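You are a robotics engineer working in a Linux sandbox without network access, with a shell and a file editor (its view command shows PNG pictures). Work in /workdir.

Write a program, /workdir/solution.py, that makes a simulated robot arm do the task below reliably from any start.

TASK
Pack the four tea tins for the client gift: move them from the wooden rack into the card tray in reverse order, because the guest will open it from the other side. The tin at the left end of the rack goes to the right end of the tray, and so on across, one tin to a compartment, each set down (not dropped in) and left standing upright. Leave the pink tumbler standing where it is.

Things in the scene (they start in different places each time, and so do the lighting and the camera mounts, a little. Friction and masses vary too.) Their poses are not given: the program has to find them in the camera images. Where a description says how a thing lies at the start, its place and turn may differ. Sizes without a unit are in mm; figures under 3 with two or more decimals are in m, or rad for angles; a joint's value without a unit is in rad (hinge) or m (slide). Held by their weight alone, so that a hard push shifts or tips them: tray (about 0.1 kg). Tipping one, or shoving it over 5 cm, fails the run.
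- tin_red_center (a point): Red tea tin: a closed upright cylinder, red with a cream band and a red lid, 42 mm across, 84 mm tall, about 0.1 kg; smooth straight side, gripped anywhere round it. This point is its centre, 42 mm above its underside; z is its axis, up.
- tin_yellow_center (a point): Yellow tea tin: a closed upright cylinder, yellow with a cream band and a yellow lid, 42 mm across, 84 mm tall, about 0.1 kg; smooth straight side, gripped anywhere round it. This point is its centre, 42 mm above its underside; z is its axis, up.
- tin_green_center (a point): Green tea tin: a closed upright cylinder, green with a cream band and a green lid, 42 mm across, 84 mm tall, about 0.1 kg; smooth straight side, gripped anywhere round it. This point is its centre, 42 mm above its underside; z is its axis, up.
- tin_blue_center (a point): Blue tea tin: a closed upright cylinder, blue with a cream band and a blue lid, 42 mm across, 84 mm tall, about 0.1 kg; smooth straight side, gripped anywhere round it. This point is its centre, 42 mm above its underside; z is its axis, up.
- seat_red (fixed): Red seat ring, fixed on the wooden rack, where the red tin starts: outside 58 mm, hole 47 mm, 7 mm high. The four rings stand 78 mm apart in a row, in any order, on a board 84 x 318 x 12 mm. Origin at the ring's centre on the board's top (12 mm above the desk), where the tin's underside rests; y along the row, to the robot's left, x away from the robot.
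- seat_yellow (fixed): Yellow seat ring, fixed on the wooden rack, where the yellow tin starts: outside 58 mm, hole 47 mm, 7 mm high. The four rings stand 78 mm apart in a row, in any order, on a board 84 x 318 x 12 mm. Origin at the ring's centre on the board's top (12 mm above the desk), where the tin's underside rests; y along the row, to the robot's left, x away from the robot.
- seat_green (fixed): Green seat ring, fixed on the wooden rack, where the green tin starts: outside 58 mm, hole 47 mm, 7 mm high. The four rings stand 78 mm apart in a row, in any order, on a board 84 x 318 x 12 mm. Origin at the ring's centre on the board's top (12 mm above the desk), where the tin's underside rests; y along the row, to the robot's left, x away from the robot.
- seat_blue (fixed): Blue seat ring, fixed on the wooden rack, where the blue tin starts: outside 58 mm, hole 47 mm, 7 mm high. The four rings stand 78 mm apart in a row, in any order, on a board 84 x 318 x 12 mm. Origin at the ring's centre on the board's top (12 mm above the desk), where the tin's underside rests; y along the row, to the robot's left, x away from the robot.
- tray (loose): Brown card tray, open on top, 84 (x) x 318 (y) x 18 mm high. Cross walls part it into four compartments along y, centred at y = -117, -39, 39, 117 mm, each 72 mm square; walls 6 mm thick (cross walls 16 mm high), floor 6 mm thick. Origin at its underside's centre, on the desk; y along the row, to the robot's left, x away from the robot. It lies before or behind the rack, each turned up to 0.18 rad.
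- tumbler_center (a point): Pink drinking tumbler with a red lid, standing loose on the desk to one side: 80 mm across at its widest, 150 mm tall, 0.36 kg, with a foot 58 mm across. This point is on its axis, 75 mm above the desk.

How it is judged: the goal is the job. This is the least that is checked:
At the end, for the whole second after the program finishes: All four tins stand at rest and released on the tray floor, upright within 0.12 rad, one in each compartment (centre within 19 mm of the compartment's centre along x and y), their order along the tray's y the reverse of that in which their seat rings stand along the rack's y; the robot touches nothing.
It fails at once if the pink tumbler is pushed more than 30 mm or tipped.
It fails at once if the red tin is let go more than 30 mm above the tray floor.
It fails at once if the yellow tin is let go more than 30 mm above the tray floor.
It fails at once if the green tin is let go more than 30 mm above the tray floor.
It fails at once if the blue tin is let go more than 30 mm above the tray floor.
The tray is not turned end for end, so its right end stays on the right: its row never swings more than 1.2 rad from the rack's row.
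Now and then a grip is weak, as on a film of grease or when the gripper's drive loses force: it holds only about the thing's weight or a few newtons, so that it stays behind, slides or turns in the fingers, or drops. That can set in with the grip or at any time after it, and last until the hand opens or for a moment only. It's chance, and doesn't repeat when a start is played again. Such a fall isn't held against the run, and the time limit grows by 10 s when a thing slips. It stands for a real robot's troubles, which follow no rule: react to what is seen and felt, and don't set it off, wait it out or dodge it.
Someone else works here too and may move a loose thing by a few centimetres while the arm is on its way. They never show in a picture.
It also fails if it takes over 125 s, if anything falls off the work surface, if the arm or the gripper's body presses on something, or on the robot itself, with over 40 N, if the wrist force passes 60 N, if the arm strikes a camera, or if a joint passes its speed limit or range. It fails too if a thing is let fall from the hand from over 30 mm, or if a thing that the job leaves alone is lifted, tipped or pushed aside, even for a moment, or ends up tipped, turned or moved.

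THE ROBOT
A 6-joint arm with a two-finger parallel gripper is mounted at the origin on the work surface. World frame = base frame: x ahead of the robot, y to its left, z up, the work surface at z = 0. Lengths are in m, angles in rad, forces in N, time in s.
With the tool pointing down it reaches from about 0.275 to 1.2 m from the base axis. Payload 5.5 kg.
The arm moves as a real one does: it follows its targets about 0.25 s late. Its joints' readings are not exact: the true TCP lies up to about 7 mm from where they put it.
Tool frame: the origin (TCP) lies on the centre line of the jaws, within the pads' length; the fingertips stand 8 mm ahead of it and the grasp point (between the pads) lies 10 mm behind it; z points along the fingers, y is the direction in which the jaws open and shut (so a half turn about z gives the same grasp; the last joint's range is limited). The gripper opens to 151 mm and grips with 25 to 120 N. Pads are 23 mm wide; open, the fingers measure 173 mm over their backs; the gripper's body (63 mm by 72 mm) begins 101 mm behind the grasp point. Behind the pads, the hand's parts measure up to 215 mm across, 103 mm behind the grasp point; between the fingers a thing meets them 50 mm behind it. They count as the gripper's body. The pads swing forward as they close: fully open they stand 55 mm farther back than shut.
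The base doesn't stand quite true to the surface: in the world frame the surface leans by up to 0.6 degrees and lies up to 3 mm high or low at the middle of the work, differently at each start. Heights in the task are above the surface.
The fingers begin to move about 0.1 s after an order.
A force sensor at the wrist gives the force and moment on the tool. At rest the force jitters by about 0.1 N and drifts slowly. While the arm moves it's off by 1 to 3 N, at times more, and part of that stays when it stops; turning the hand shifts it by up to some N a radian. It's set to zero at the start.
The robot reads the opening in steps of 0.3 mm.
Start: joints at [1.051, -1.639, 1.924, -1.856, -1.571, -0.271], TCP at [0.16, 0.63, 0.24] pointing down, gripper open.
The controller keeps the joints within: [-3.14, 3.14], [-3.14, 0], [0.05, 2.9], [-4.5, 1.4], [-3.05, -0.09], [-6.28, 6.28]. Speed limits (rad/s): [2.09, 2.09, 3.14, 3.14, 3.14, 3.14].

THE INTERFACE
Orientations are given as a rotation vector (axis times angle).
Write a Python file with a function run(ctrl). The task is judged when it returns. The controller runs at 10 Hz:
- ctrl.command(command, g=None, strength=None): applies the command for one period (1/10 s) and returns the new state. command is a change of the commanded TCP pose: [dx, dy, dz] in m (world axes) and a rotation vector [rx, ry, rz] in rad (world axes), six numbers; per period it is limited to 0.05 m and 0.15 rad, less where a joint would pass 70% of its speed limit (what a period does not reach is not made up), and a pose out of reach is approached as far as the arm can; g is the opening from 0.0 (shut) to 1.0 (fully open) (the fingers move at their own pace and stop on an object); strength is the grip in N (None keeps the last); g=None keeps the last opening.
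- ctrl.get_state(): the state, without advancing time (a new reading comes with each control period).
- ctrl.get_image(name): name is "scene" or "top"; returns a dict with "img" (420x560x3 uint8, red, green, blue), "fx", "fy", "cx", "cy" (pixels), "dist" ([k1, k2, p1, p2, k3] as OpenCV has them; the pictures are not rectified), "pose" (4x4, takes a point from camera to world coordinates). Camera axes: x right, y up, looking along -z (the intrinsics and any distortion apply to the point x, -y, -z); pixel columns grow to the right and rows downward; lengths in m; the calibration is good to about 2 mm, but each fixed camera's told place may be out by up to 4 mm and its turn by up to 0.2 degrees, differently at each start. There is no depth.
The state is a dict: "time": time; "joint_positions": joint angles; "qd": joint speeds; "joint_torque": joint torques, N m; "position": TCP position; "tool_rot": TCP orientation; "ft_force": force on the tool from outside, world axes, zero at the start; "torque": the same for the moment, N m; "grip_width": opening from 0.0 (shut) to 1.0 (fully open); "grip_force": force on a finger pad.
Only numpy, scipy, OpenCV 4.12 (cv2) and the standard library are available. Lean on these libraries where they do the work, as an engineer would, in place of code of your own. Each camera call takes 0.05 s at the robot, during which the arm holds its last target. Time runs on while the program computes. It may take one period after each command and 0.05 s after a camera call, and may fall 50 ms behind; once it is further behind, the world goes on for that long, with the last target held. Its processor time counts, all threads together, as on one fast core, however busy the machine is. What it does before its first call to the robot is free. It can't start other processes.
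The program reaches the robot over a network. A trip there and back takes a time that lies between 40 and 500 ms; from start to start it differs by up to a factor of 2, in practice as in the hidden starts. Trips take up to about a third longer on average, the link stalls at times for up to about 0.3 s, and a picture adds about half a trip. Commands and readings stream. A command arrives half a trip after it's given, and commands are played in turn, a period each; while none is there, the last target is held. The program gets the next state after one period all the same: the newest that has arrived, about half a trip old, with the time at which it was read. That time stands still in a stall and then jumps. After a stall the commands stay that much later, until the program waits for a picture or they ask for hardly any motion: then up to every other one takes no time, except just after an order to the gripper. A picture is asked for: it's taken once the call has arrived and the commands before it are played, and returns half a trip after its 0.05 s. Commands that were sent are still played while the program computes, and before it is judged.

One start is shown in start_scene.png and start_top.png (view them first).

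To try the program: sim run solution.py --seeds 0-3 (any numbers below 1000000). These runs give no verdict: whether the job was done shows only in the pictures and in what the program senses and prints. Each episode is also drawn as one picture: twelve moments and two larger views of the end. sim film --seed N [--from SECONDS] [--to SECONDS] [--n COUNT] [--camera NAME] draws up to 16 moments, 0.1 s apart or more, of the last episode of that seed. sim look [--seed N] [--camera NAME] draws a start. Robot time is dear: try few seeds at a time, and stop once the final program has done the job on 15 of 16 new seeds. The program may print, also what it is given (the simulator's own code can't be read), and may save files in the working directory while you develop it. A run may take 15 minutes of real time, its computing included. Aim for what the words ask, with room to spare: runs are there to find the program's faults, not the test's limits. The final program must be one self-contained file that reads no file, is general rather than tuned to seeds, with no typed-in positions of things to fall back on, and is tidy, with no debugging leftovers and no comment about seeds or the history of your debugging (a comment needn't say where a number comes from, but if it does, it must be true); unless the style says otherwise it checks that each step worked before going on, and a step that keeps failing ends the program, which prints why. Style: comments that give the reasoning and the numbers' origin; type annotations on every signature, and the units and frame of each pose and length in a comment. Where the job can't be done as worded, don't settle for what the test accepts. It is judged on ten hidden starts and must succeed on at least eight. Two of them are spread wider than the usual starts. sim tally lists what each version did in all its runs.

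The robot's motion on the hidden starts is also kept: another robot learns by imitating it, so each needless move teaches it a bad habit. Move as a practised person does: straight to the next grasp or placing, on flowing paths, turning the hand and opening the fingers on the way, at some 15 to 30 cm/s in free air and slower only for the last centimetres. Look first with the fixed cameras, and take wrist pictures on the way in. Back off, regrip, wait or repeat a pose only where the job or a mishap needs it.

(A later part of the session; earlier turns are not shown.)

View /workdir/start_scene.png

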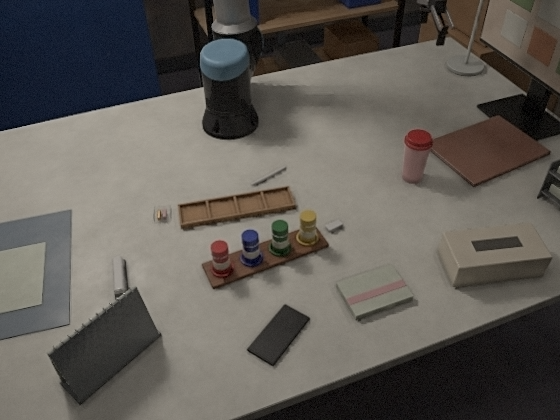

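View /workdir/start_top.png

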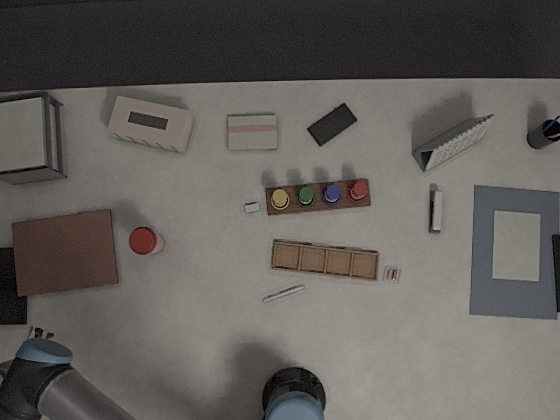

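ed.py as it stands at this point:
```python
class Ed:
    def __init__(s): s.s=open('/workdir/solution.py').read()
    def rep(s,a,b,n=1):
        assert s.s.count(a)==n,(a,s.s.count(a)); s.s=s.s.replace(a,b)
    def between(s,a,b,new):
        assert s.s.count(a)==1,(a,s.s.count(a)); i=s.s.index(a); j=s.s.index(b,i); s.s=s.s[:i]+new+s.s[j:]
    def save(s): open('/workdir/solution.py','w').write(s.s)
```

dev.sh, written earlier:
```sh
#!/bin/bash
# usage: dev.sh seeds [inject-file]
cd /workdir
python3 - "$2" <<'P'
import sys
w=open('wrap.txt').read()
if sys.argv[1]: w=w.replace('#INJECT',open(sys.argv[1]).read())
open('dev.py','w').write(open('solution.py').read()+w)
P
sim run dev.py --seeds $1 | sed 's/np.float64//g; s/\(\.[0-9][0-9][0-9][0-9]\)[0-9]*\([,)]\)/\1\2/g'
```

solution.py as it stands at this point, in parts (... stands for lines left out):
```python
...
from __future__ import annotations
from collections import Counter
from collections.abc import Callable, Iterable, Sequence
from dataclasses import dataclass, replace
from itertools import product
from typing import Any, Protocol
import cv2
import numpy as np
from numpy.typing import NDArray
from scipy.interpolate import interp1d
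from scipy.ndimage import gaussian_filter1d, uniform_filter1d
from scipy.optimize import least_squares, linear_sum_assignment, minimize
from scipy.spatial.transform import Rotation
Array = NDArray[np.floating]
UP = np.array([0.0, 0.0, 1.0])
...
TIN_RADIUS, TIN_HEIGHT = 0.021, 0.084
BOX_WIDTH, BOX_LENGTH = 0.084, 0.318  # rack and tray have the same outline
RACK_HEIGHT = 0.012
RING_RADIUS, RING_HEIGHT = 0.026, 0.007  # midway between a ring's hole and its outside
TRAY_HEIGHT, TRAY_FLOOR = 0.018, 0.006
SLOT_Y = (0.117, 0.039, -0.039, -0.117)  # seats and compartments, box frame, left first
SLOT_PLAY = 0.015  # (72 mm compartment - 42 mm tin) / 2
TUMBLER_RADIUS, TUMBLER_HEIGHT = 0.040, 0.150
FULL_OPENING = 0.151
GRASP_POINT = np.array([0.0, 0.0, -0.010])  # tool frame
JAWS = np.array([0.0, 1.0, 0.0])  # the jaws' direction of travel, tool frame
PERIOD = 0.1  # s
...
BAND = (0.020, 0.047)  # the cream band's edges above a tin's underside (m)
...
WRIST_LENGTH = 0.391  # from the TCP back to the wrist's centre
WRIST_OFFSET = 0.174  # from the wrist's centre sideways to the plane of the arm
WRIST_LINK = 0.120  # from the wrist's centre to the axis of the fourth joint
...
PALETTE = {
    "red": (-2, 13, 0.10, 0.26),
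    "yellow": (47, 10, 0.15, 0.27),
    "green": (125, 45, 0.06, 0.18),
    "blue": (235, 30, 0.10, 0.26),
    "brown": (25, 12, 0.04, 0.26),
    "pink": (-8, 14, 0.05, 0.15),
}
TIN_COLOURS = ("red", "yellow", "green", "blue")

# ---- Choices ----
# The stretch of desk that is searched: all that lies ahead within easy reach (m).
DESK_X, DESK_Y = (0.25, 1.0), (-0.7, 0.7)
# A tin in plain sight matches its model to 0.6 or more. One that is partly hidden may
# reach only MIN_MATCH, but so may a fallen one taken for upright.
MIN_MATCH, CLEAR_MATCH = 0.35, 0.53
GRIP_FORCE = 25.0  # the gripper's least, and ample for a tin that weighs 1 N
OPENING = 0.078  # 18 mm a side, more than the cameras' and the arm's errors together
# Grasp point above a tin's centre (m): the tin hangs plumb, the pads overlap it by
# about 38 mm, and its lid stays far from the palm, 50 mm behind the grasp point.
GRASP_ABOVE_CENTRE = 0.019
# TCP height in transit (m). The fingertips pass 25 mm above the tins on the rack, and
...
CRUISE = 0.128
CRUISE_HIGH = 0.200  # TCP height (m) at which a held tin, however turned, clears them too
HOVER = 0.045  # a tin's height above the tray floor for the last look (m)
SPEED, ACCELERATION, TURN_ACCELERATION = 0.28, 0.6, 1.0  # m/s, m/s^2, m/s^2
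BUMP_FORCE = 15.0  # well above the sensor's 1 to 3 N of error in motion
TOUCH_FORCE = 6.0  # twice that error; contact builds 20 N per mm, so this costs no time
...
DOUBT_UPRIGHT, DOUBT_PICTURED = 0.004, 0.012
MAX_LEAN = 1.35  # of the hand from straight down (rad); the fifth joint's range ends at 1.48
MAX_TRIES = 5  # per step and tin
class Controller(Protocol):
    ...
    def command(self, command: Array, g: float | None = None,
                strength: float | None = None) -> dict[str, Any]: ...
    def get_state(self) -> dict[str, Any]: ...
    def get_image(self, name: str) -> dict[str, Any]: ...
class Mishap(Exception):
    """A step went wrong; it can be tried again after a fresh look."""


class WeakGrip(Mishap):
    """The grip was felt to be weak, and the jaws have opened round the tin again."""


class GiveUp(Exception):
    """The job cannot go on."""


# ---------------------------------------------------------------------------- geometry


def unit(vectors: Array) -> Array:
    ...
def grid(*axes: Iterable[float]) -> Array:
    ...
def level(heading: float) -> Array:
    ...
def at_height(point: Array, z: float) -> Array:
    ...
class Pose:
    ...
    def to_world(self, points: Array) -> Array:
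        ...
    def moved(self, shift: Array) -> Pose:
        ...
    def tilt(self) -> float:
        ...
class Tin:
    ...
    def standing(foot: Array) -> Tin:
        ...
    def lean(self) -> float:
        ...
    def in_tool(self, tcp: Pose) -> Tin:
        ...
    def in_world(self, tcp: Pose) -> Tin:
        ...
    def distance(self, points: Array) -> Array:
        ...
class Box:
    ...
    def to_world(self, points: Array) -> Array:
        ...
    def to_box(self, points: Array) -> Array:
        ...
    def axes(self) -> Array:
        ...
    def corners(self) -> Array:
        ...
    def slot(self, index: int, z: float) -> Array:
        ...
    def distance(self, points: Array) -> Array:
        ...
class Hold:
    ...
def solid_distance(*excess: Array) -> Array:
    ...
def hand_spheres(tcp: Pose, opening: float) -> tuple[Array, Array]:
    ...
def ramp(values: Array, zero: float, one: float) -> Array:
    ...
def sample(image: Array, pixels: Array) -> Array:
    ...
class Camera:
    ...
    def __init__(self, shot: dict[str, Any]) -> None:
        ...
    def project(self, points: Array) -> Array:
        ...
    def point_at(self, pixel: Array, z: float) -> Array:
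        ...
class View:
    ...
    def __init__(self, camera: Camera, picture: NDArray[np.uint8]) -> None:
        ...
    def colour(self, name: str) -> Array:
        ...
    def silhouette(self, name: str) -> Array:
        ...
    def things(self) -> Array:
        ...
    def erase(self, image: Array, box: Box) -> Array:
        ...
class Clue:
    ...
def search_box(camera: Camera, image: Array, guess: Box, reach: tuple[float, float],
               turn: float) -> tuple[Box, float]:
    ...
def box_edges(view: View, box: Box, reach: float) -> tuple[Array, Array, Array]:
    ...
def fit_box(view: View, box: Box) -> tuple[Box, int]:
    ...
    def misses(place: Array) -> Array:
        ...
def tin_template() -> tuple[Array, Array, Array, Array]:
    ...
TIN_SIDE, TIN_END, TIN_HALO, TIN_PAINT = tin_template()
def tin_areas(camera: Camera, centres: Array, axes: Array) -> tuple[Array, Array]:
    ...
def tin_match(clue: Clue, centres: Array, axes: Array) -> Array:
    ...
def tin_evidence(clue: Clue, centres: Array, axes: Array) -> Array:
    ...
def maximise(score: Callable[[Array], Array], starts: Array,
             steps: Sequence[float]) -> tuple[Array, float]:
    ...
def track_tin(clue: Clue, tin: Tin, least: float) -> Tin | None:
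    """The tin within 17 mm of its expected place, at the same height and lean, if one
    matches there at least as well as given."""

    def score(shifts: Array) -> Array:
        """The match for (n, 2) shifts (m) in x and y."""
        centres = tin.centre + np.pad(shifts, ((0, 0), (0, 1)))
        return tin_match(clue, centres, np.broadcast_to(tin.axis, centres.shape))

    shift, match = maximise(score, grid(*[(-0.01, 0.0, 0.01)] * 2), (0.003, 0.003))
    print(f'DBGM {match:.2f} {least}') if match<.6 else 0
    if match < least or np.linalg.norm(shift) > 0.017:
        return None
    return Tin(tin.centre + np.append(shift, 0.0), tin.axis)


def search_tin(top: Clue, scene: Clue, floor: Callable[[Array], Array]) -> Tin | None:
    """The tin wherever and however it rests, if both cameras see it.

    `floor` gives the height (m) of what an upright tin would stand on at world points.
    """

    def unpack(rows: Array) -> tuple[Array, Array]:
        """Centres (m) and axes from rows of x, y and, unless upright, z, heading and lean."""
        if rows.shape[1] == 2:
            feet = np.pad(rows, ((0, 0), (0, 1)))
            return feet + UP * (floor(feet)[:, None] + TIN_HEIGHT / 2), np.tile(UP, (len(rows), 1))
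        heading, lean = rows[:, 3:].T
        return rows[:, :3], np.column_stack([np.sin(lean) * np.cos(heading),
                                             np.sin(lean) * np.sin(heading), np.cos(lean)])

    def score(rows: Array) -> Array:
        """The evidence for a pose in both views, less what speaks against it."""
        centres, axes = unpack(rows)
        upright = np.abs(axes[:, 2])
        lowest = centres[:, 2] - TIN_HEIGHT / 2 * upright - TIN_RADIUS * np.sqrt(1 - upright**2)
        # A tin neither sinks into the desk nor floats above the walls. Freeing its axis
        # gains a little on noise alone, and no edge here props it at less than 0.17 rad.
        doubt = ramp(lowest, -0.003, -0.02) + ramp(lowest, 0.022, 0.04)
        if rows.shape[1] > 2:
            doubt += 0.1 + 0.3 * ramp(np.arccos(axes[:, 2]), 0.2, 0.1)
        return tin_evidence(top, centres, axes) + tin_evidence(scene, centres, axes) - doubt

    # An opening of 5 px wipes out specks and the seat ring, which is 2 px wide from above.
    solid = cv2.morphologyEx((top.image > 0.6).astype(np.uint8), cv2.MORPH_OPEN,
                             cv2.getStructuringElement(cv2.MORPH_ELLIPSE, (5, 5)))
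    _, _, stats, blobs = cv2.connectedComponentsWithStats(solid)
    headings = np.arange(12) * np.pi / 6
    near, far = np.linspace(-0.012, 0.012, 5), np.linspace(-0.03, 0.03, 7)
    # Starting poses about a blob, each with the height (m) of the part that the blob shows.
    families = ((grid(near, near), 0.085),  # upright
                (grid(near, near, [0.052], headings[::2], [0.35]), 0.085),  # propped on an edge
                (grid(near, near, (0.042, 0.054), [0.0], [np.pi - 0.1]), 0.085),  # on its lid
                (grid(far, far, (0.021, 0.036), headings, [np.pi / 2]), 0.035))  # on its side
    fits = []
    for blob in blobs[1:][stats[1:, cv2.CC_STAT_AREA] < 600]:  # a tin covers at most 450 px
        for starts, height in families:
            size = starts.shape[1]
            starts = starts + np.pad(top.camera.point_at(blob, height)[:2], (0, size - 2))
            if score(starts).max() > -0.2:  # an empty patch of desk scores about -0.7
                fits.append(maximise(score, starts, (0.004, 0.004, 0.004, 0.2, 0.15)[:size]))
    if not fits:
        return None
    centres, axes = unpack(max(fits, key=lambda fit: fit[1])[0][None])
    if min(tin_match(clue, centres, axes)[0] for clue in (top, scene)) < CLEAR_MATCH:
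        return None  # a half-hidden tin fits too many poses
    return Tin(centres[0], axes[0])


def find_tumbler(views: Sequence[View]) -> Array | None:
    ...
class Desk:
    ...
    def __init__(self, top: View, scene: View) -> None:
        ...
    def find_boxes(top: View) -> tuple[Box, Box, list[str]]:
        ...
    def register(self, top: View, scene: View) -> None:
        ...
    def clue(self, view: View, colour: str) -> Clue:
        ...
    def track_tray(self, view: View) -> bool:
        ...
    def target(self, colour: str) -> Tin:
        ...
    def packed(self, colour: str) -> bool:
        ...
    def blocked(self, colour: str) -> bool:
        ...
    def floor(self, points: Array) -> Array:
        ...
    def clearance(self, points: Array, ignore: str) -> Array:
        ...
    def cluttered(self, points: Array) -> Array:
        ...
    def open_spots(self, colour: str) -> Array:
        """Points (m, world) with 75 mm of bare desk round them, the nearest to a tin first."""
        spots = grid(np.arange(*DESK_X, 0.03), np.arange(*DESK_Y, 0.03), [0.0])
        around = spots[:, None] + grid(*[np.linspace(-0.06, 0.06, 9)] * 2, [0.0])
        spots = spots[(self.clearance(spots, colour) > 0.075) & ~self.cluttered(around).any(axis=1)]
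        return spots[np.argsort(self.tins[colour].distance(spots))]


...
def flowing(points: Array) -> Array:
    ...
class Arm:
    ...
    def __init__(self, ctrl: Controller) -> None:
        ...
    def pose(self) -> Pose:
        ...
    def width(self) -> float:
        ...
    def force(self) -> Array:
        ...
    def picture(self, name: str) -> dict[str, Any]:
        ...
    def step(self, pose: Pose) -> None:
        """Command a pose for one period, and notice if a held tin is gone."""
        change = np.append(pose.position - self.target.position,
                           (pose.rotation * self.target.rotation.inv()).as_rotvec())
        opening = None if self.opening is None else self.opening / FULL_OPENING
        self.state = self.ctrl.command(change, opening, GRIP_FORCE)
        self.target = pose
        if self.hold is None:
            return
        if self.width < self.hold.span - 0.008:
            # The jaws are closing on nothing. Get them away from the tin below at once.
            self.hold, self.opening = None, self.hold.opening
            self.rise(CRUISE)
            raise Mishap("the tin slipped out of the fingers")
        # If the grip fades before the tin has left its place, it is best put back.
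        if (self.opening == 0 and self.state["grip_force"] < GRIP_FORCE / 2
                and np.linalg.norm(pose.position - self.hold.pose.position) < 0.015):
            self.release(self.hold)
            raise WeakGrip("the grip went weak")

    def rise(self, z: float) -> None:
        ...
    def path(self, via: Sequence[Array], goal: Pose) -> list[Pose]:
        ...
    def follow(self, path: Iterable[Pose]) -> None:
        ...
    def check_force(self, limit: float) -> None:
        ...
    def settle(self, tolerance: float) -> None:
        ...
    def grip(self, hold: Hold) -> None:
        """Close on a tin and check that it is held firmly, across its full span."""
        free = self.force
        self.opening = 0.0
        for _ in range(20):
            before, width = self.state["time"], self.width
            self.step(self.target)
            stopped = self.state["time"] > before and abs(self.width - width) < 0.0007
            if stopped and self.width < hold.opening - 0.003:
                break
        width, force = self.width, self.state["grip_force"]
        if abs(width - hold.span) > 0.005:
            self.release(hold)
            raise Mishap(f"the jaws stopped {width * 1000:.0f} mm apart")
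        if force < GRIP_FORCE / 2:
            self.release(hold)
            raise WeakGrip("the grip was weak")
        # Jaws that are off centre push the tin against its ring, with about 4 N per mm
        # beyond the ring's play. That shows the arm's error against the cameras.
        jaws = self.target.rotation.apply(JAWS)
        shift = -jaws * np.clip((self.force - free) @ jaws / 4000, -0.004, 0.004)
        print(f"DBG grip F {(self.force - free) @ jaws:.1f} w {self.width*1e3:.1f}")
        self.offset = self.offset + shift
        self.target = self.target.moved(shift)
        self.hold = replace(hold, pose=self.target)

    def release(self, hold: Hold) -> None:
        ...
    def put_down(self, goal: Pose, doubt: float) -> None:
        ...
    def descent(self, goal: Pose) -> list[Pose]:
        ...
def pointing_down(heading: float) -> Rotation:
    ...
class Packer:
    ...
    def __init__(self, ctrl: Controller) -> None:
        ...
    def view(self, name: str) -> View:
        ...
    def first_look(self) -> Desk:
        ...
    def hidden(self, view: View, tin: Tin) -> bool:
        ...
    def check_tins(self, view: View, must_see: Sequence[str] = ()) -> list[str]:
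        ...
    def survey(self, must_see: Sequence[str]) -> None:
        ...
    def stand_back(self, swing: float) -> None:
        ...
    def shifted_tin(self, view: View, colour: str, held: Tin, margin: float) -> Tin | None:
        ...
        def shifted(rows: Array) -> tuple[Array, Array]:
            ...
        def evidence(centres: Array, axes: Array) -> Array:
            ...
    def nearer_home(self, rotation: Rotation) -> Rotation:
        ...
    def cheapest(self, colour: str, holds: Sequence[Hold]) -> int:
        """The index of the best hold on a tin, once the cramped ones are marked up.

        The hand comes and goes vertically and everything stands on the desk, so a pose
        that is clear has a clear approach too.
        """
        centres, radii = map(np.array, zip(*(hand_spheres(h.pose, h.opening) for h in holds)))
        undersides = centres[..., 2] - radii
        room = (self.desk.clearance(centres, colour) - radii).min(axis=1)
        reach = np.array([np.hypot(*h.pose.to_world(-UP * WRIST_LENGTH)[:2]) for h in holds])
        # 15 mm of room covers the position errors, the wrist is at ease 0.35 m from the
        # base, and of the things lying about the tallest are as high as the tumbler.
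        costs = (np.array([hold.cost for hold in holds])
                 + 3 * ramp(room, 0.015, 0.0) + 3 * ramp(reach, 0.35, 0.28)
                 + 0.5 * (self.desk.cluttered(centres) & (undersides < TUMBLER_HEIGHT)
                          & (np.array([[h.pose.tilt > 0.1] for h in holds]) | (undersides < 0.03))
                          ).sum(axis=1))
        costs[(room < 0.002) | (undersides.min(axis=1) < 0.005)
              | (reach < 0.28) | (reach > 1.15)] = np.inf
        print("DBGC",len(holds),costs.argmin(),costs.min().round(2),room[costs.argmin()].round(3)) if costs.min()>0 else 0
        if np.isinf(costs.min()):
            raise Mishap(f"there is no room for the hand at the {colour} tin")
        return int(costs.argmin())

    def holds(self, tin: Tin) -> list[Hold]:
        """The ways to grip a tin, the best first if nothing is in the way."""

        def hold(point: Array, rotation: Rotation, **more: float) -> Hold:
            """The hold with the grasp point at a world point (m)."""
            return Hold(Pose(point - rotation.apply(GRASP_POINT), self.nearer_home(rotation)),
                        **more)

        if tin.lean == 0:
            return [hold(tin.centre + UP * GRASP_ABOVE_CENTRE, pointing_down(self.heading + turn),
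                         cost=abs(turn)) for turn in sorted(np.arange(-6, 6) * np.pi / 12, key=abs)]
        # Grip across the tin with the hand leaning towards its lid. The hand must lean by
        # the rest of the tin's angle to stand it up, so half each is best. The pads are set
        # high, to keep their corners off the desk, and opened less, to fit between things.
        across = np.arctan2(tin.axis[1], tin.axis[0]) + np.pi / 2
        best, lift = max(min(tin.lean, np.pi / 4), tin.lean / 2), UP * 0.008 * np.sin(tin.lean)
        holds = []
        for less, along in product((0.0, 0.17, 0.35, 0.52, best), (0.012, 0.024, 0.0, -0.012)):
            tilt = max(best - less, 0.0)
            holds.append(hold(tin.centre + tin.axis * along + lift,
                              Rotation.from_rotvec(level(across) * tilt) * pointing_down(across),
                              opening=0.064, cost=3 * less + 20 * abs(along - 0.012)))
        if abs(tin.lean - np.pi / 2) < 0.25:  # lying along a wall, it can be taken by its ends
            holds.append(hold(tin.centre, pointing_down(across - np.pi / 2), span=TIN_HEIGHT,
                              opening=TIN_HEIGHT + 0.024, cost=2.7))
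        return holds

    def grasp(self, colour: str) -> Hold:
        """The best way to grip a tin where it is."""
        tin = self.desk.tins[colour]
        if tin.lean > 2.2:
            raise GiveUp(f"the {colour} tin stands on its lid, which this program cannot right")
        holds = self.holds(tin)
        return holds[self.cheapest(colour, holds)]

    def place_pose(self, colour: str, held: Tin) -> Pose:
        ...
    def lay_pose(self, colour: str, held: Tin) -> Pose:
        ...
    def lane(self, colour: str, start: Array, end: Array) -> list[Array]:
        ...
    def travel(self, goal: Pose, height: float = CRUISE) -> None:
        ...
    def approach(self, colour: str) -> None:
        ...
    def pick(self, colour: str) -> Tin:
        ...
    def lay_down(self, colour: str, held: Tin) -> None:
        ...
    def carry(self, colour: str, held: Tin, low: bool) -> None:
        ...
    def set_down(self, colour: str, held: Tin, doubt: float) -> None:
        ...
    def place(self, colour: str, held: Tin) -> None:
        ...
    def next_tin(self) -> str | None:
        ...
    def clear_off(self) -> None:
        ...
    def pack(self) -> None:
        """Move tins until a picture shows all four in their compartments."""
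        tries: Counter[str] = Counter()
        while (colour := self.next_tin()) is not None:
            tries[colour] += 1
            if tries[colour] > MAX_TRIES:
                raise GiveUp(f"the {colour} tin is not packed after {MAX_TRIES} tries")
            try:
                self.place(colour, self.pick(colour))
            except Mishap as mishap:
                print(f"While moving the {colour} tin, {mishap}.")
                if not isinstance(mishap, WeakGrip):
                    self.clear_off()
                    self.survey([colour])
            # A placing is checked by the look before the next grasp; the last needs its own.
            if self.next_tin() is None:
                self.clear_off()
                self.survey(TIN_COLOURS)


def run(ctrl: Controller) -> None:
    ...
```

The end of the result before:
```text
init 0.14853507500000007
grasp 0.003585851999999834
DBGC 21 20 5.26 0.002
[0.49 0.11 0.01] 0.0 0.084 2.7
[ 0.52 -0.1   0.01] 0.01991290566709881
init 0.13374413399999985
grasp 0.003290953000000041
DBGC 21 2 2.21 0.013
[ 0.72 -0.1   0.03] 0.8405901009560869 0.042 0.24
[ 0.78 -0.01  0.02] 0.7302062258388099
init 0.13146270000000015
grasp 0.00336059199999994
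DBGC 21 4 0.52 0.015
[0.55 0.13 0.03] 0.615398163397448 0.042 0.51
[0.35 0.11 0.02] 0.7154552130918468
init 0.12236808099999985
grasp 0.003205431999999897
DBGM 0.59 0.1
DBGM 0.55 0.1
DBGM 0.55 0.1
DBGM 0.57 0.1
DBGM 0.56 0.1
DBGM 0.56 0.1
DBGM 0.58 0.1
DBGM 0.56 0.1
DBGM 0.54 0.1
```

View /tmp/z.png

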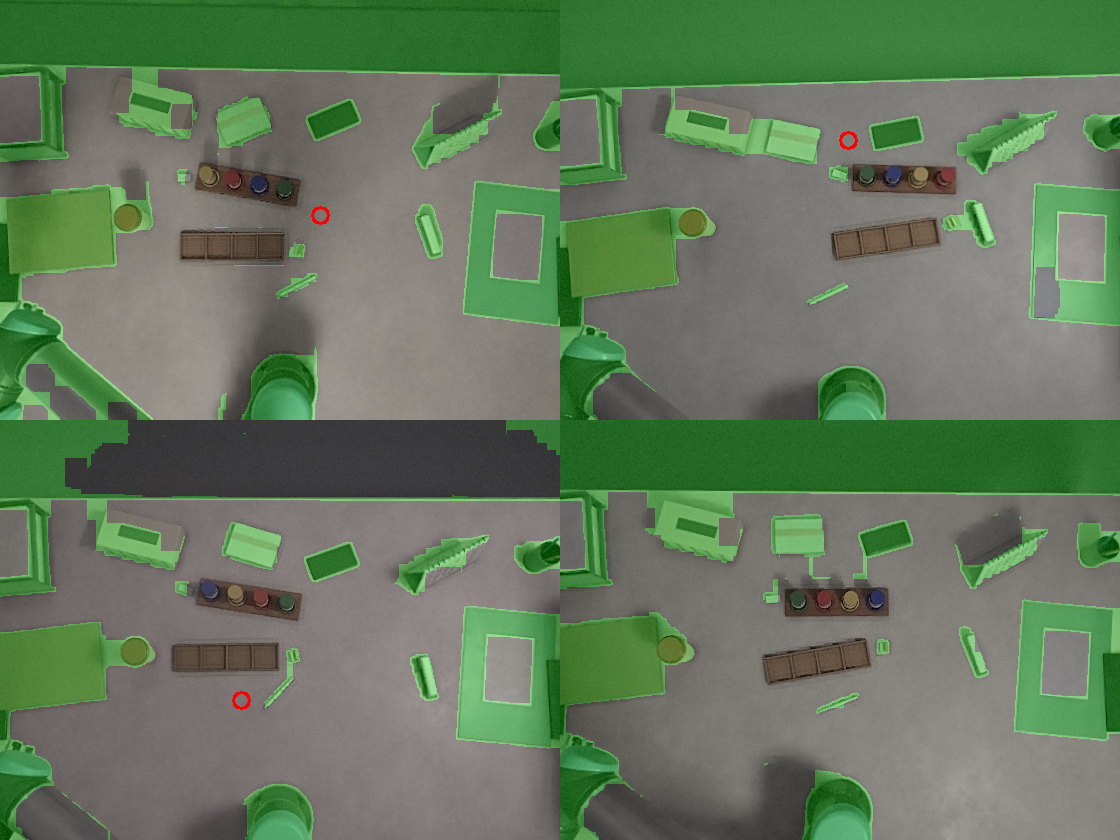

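```bash
cd /workdir; python3 - <<'E'
from ed import Ed
e=Ed()
e.rep('''class GiveUp(''','''class Lost(Mishap):
    """The tin is neither in the hand nor where it was."""


class GiveUp(''')
e.rep('''            self.hold, self.opening = None, self.hold.opening
            self.rise(CRUISE)
            raise Mishap("the tin slipped out of the fingers")
''','''            carried = np.linalg.norm((self.pose.position - self.hold.pose.position)[:2]) > 0.015
            self.hold, self.opening = None, self.hold.opening
            self.rise(CRUISE)
            raise Lost("it fell from the fingers") if carried else Mishap("it stayed behind")
''')
e.rep('raise Mishap(f"the jaws stopped','raise Lost(f"the jaws stopped')
e.rep('''                if not isinstance(mishap, WeakGrip):
''','''                if isinstance(mishap, Lost):
                    del self.desk.tins[colour]
                if not isinstance(mishap, WeakGrip):
''')
e.rep("MIN_MATCH, CLEAR_MATCH = 0.35, 0.53","MIN_MATCH, CLEAR_MATCH = 0.35, 0.6")
e.rep("for clue in (top, scene)) < CLEAR_MATCH:","for clue in (top, scene)) < 0.5:")
e.rep("if match<.6 else 0","if match<.64 else 0")
e.between('''        if abs(tin.lean - np.pi / 2) < 0.25''','        return holds\n','''        if abs(tin.lean - np.pi / 2) < 0.25:  # lying along a wall, it can be taken by its ends
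            holds += [hold(tin.centre + UP * 0.006 + level(across) * aside,
                           pointing_down(across - np.pi / 2), span=TIN_HEIGHT,
                           opening=TIN_HEIGHT + 0.024, cost=2.7) for aside in (0.0, -0.007, 0.007)]
''')
e.between('''        # 15 mm of room covers''','''        costs[(room < 0.002)''','''        # Things of unknown height: the fingertips keep off them all, and a leaning hand
        # does well to stay as high above them as the tumbler is tall.
        safe = np.array([[TUMBLER_HEIGHT if h.pose.tilt > 0.1 else 0.03] for h in holds])
        risks = (self.desk.cluttered(centres) & (undersides < safe)).sum(axis=1)
        # 15 mm of room covers the position errors; the wrist is at ease 0.35 m from the base.
        costs = (np.array([hold.cost for hold in holds]) + 0.5 * risks
                 + 3 * ramp(room, 0.015, 0.0) + 3 * ramp(reach, 0.35, 0.28))
''')
e.rep("spots = grid(np.arange(*DESK_X, 0.03), np.arange(*DESK_Y, 0.03), [0.0])","spots = grid(np.arange(DESK_X[0], 0.7, 0.03), np.arange(*DESK_Y, 0.03), [0.0])")
e.rep('''the nearest to a tin first."""''','''the nearest to a tin first.
        They stay well short of the desk's far edge, as a tin laid there might roll."""''')
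e.save()
E
cat > inj_drop.txt <<'E'
import random
_I=dict(n=0,grips=0,which=random.choice([1,2]),at=random.randint(12,20),done=False)
def inject(s,cmd,g,strength):
    I=_I
    if g==0 and not I['done']:
        if I['n']==0: I['grips']+=1
        I['n']+=1
        if I['grips']>=I['which'] and I['n']>=I['at']:
            if I['n']==I['at']: print('INJECT drop',I)
            if I['n']>=I['at']+1: I['done']=True
            return cmd,0.30,strength
    else: I['n']=0
    return cmd,g,strength
E
./dev.sh 13-20 inj_drop.txt | grep -vE 'DBG (grip|goal.*tilt 0.00|held|pick.*tilt 0.00.*0.042 cost 0.00)|drawn'
```

```text
seed 13: ran (50.64 s, 0.82 s of it while the program computed)
  peaks (forces smoothed over 0.04 s; joint_speed as a share of its limit): {'wrist_N': 20.01, 'joint_speed': 0.32}
  printed:
    5.4 DBGC 24 12 0.0 0.036
    9.8 DBG felt True -0.4
    13.5 DBGC 24 12 0.0 0.036
    14.8 INJECT drop {'n': 20, 'grips': 2, 'which': 2, 'at': 20, 'done': False}
    15.6 While moving the blue tin, it fell from the fingers.
    16.6 DBG found ['blue'] {'blue': (array([530.8, 215.6,  27. ]), array([9.7, 0.4, 2.3]))}
    17.3 DBG found ['blue'] {'blue': (array([530.5, 217.2,  26.7]), array([9.8, 0.2, 2.2]))}
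    17.3 DBGC 23 14 1.8 0.015
    17.3 DBG pick blue [527.8 217.2  24.9] tilt 0.27 span 0.042 cost 1.80
    20.9 DBGM 0.58 0.35
    20.9 DBGC 23 14 1.8 0.015
    21.5 DBGC 23 14 1.8 0.015
    22.5 DBGC 24 11 1.37 0.016
    27.1 DBGC 24 12 0.0 0.016
    27.1 DBG goal [461.4 316.9  45. ] tilt 1.09 off [0.3 0.1 0. ]
    29.7 DBG felt True 2.0
    35.9 DBGC 24 12 0.0 0.034
    38.2 DBGC 24 12 0.0 0.034
    39.9 DBG felt True 0.2
    42.3 DBGM 0.59 0.35
    44.0 DBGC 24 12 0.0 0.036
    46.2 DBGC 24 12 0.0 0.036
    47.7 DBG felt True 0.7
    49.0 All four tins are seen standing in the tray, in reverse order.
    END  red top [-0.8  0.5] scene [-0.5 -0.2]; yellow top [-0.2 -0.5] scene [ 0.4 -0.4]; green top [ 2.3 -5.3] scene [ 3.9 -3.8]; blue top None scene [-6.6 -1.7];
    /workdir/logs/r59394451.pkl
seed 14: ran (29.27 s, 2.45 s of it while the program computed)
  peaks (forces smoothed over 0.04 s; joint_speed as a share of its limit): {'wrist_N': 20.2, 'joint_speed': 0.45}
  printed:
    10.6 DBG felt True -0.0
    16.1 INJECT drop {'n': 20, 'grips': 2, 'which': 2, 'at': 20, 'done': False}
    16.9 While moving the blue tin, it fell from the fingers.
    18.0 DBG found ['blue'] {}
    20.1 DBG found ['blue'] {}
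    22.7 DBG found ['blue'] {}
    23.5 DBG found ['blue'] {}
    24.2 DBG found ['blue'] {}
    24.9 DBG found ['blue'] {}
    25.5 DBG found ['blue'] {}
    26.3 DBG found ['blue'] {}
    26.9 DBG found ['blue'] {}
    27.6 DBG found ['blue'] {}
    27.6 Stopped: the blue tin cannot be found at rest.
    END  red top [ 0.6 -2.8] scene [-0.8 -0.9]; yellow top None scene [187.4 -54. ]; green top None scene [184.2 101.9]; blue top None scene False;
    /workdir/logs/r59168129.pkl
seed 15: ran (53.5 s, 0.97 s of it while the program computed)
  peaks (forces smoothed over 0.04 s; joint_speed as a share of its limit): {'wrist_N': 18.9, 'joint_speed': 0.39}
  printed:
    5.1 DBGC 24 12 0.0 0.036
    6.3 INJECT drop {'n': 19, 'grips': 1, 'which': 1, 'at': 19, 'done': False}
    6.9 While moving the green tin, it fell from the fingers.
    7.9 DBG found ['green'] {}
    10.7 DBG found ['green'] {'green': (array([551.2, 164.2,  22.3]), array([8.5, 5.2, 0.8]))}
    11.4 DBG found ['green'] {'green': (array([550.8, 164.5,  21.9]), array([8.5, 5.1, 0.9]))}
    11.4 DBGC 23 0 0.2 0.014
    11.4 DBG pick green [555.  167.   23.9] tilt 0.79 span 0.042 cost 0.00
    15.1 DBGC 23 0 0.19 0.014
    15.8 DBGC 23 0 0.19 0.014
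    16.6 DBGC 24 11 1.5 0.026
    21.4 DBGC 24 12 0.0 0.026
    21.4 DBG goal [ 627.1 -132.7   53. ] tilt 0.69 off [0.2 0.2 0. ]
    24.2 DBG felt True 1.0
    30.8 DBGC 24 12 0.0 0.036
    33.2 DBGC 24 12 0.0 0.036
    34.5 DBG felt True 2.1
    38.5 DBGC 24 12 0.0 0.034
    42.7 DBG felt True -0.5
    46.7 DBGC 24 12 0.0 0.036
    49.1 DBGC 24 12 0.0 0.036
    50.6 DBG felt True 0.7
    51.9 All four tins are seen standing in the tray, in reverse order.
    END  red top [ 2.8 -0.9] scene [-3.   0.8]; yellow top None scene [-1.6 -2.5]; green top [-6.1 -2.6] scene [-10.7   0.2]; blue top None scene [-3.9 -0.9];
    /workdir/logs/r59418202.pkl
seed 16: ran (45.96 s, 0.42 s of it while the program computed)
  peaks (forces smoothed over 0.04 s; joint_speed as a share of its limit): {'wrist_N': 18.57, 'joint_speed': 0.25}
  printed:
    6.6 DBGC 24 12 0.0 0.036
    7.6 INJECT drop {'n': 18, 'grips': 1, 'which': 1, 'at': 18, 'done': False}
    8.2 While moving the green tin, it fell from the fingers.
    9.5 DBG found ['green'] {'green': (array([ 592.9, -109.7,   42. ]), array([ 0.,  0., 10.]))}
    11.0 DBGM 0.57 0.35
    12.6 DBGC 24 12 0.0 0.036
    15.0 DBGC 24 12 0.0 0.036
    16.6 DBG felt True 0.5
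    20.6 DBGC 24 12 0.0 0.036
    23.1 DBGC 24 12 0.0 0.036
    25.1 DBG felt True -1.2
    29.3 DBGC 24 12 0.0 0.036
    31.6 DBGC 24 12 0.0 0.036
    33.3 DBG felt True -0.3
    42.7 DBG felt True -2.0
    44.2 All four tins are seen standing in the tray, in reverse order.
    END  red top None scene [-1.4  0.9]; yellow top [-0.5 -2.4] scene [0.7 1.8]; green top [ 1.2 -1.6] scene [ 3.7 -0.9]; blue top [ 1.5 -1.5] scene [-2.1  1.4];
    /workdir/logs/r59332403.pkl
seed 17: ran (48.25 s, 0.76 s of it while the program computed)
  peaks (forces smoothed over 0.04 s; joint_speed as a share of its limit): {'wrist_N': 29.07, 'joint_speed': 0.27}
  printed:
    3.8 DBGM 0.64 0.35
    5.5 DBGC 24 12 0.0 0.036
    5.9 While moving the red tin, the grip went weak.
    6.5 DBGC 24 12 0.0 0.036
    7.8 INJECT drop {'n': 20, 'grips': 2, 'which': 2, 'at': 20, 'done': False}
    8.6 While moving the red tin, it fell from the fingers.
    9.4 DBG found ['red'] {'red': (array([654.7, -35.3,  30.6]), array([9. , 3.2, 3.1]))}
    10.0 DBG found ['red'] {'red': (array([655. , -35.7,  30.9]), array([8.9, 3.4, 3.1]))}
    10.0 DBGC 20 1 1.05 0.011
    10.0 DBG pick red [669.7 -30.1  38.8] tilt 0.79 span 0.042 cost 0.24
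    13.5 DBGC 20 1 1.05 0.011
    14.2 DBGC 20 1 1.05 0.011
    15.3 DBGC 24 12 1.26 0.039
    19.5 The red tin has shifted in the fingers.
    19.5 DBGC 24 12 0.15 0.026
    19.5 DBG goal [ 649.7 -118.7   52.6] tilt 0.63 off [-0.1 -0.3 -0. ]
    20.7 DBG felt True 11.2
    26.8 DBGC 24 12 0.0 0.036
    29.0 DBGC 24 12 0.0 0.036
    30.4 DBG felt True 2.4
    34.3 DBGC 24 12 0.0 0.03
    36.4 DBGC 24 12 0.0 0.03
    37.4 DBG felt True 4.4
    41.6 DBGC 24 12 0.0 0.036
    44.4 DBGC 24 12 0.0 0.036
    45.4 DBG felt True 3.5
    46.7 All four tins are seen standing in the tray, in reverse order.
    END  red top [-1.4  7.2] scene [-3.1  6.7]; yellow top [-2.2  0. ] scene [-0.8  1.5]; green top [ 0.3 -1.4] scene [-2.3 -1.9]; blue top None scene [-5.2 -0.6];
    /workdir/logs/r59773982.pkl
seed 18: ran (26.23 s, 2.06 s of it while the program computed)
  peaks (forces smoothed over 0.04 s; joint_speed as a share of its limit): {'wrist_N': 21.87, 'joint_speed': 0.44}
  printed:
    5.4 DBGC 24 12 0.0 0.036
    10.0 DBG felt True -3.0
    13.7 DBGC 24 12 0.0 0.036
    14.8 INJECT drop {'n': 18, 'grips': 2, 'which': 2, 'at': 18, 'done': False}
    15.5 While moving the green tin, it fell from the fingers.
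    16.3 DBG found ['green'] {}
    18.9 DBG found ['green'] {}
    21.1 DBG found ['green'] {}
    21.6 DBG found ['green'] {}
    22.1 DBG found ['green'] {}
    22.6 DBG found ['green'] {}
    23.1 DBG found ['green'] {}
    23.6 DBG found ['green'] {}
    24.2 DBG found ['green'] {}
    24.7 DBG found ['green'] {}
    24.7 Stopped: the green tin cannot be found at rest.
    END  red top None scene [200.5  30. ]; yellow top [1.5 2.4] scene [2.6 2.2]; green top None scene False; blue top None scene [ 186.3 -124.7];
    /workdir/logs/r59698722.pkl
seed 19: ran (27.36 s, 2.27 s of it while the program computed)
  peaks (forces smoothed over 0.04 s; joint_speed as a share of its limit): {'wrist_N': 19.49, 'joint_speed': 0.43}
  printed:
    5.6 DBGC 24 12 0.0 0.036
    8.0 DBGC 24 12 0.0 0.036
    10.2 DBG felt True -2.8
    14.0 DBGC 24 12 0.0 0.036
    15.1 INJECT drop {'n': 18, 'grips': 2, 'which': 2, 'at': 18, 'done': False}
    15.9 While moving the red tin, it fell from the fingers.
    16.9 DBG found ['red'] {}
    19.5 DBG found ['red'] {}
    21.8 DBG found ['red'] {}
    22.3 DBG found ['red'] {}
    22.9 DBG found ['red'] {}
    23.5 DBG found ['red'] {}
    24.0 DBG found ['red'] {}
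    24.6 DBG found ['red'] {}
    25.2 DBG found ['red'] {}
    25.8 DBG found ['red'] {}
    25.8 Stopped: the red tin cannot be found at rest.
    END  red top None scene False; yellow top None scene [185.7   5.3]; green top None scene [ 158.7 -304.3]; blue top [-1.1 -2. ] scene [-2.8 -1. ];
    /workdir/logs/r59759083.pkl
seed 20: ran (59.85 s, 0.97 s of it while the program computed)
  peaks (forces smoothed over 0.04 s; joint_speed as a share of its limit): {'wrist_N': 21.18, 'joint_speed': 0.32}
  printed:
    5.9 DBGC 24 12 0.0 0.036
    6.6 While moving the green tin, the grip went weak.
    7.4 DBGC 24 12 0.0 0.036
    8.2 INJECT drop {'n': 17, 'grips': 2, 'which': 2, 'at': 17, 'done': False}
    8.9 While moving the green tin, it fell from the fingers.
    9.2 DBG tray moved -5.056275695882684 -1.4406451201827222 -0.005984338968672009
    9.9 DBG found ['green'] {}
    12.4 DBG found ['green'] {'green': (array([539.8,  19. ,  21.5]), array([-9.5, -3.2, -0.1]))}
    13.2 DBG found ['green'] {'green': (array([539.6,  18.9,  21.5]), array([-9.4, -3.3,  0. ]))}
    13.2 DBGC 23 8 1.05 0.019
    13.2 DBG pick green [532.3  16.3  20.5] tilt 0.44 span 0.042 cost 1.05
    16.9 DBGM 0.61 0.35
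    16.9 DBGC 23 8 1.05 0.019
    17.6 DBGC 23 8 1.05 0.019
    18.6 DBGC 24 15 1.72 0.027
    23.6 DBGC 24 12 0.0 0.027
    23.6 DBG goal [459.9 -55.6  55.8] tilt 1.13 off [ 0.2 -0.2  0. ]
    25.5 DBG felt True 7.8
    31.4 DBGM 0.58 0.35
    33.2 DBGC 24 12 0.0 0.036
    35.9 DBGC 24 12 0.0 0.036
    38.2 DBG felt True -2.7
    42.4 DBGC 24 12 0.0 0.036
    44.7 DBGC 24 12 0.0 0.036
    46.8 DBG felt True -1.6
    51.1 DBGC 24 12 0.0 0.036
    54.1 DBGC 24 12 0.0 0.036
    56.6 DBG felt True -3.7
    58.2 All four tins are seen standing in the tray, in reverse order.
    END  red top [-1.3 -1.5] scene [-1.6 -1.9]; yellow top [ 0.6 -1.4] scene [-0.7 -1. ]; green top [-0.5  1.3] scene [0.6 1. ]; blue top None scene [ 0.  -0.8];
    /workdir/logs/r60067423.pkl
8 run
```

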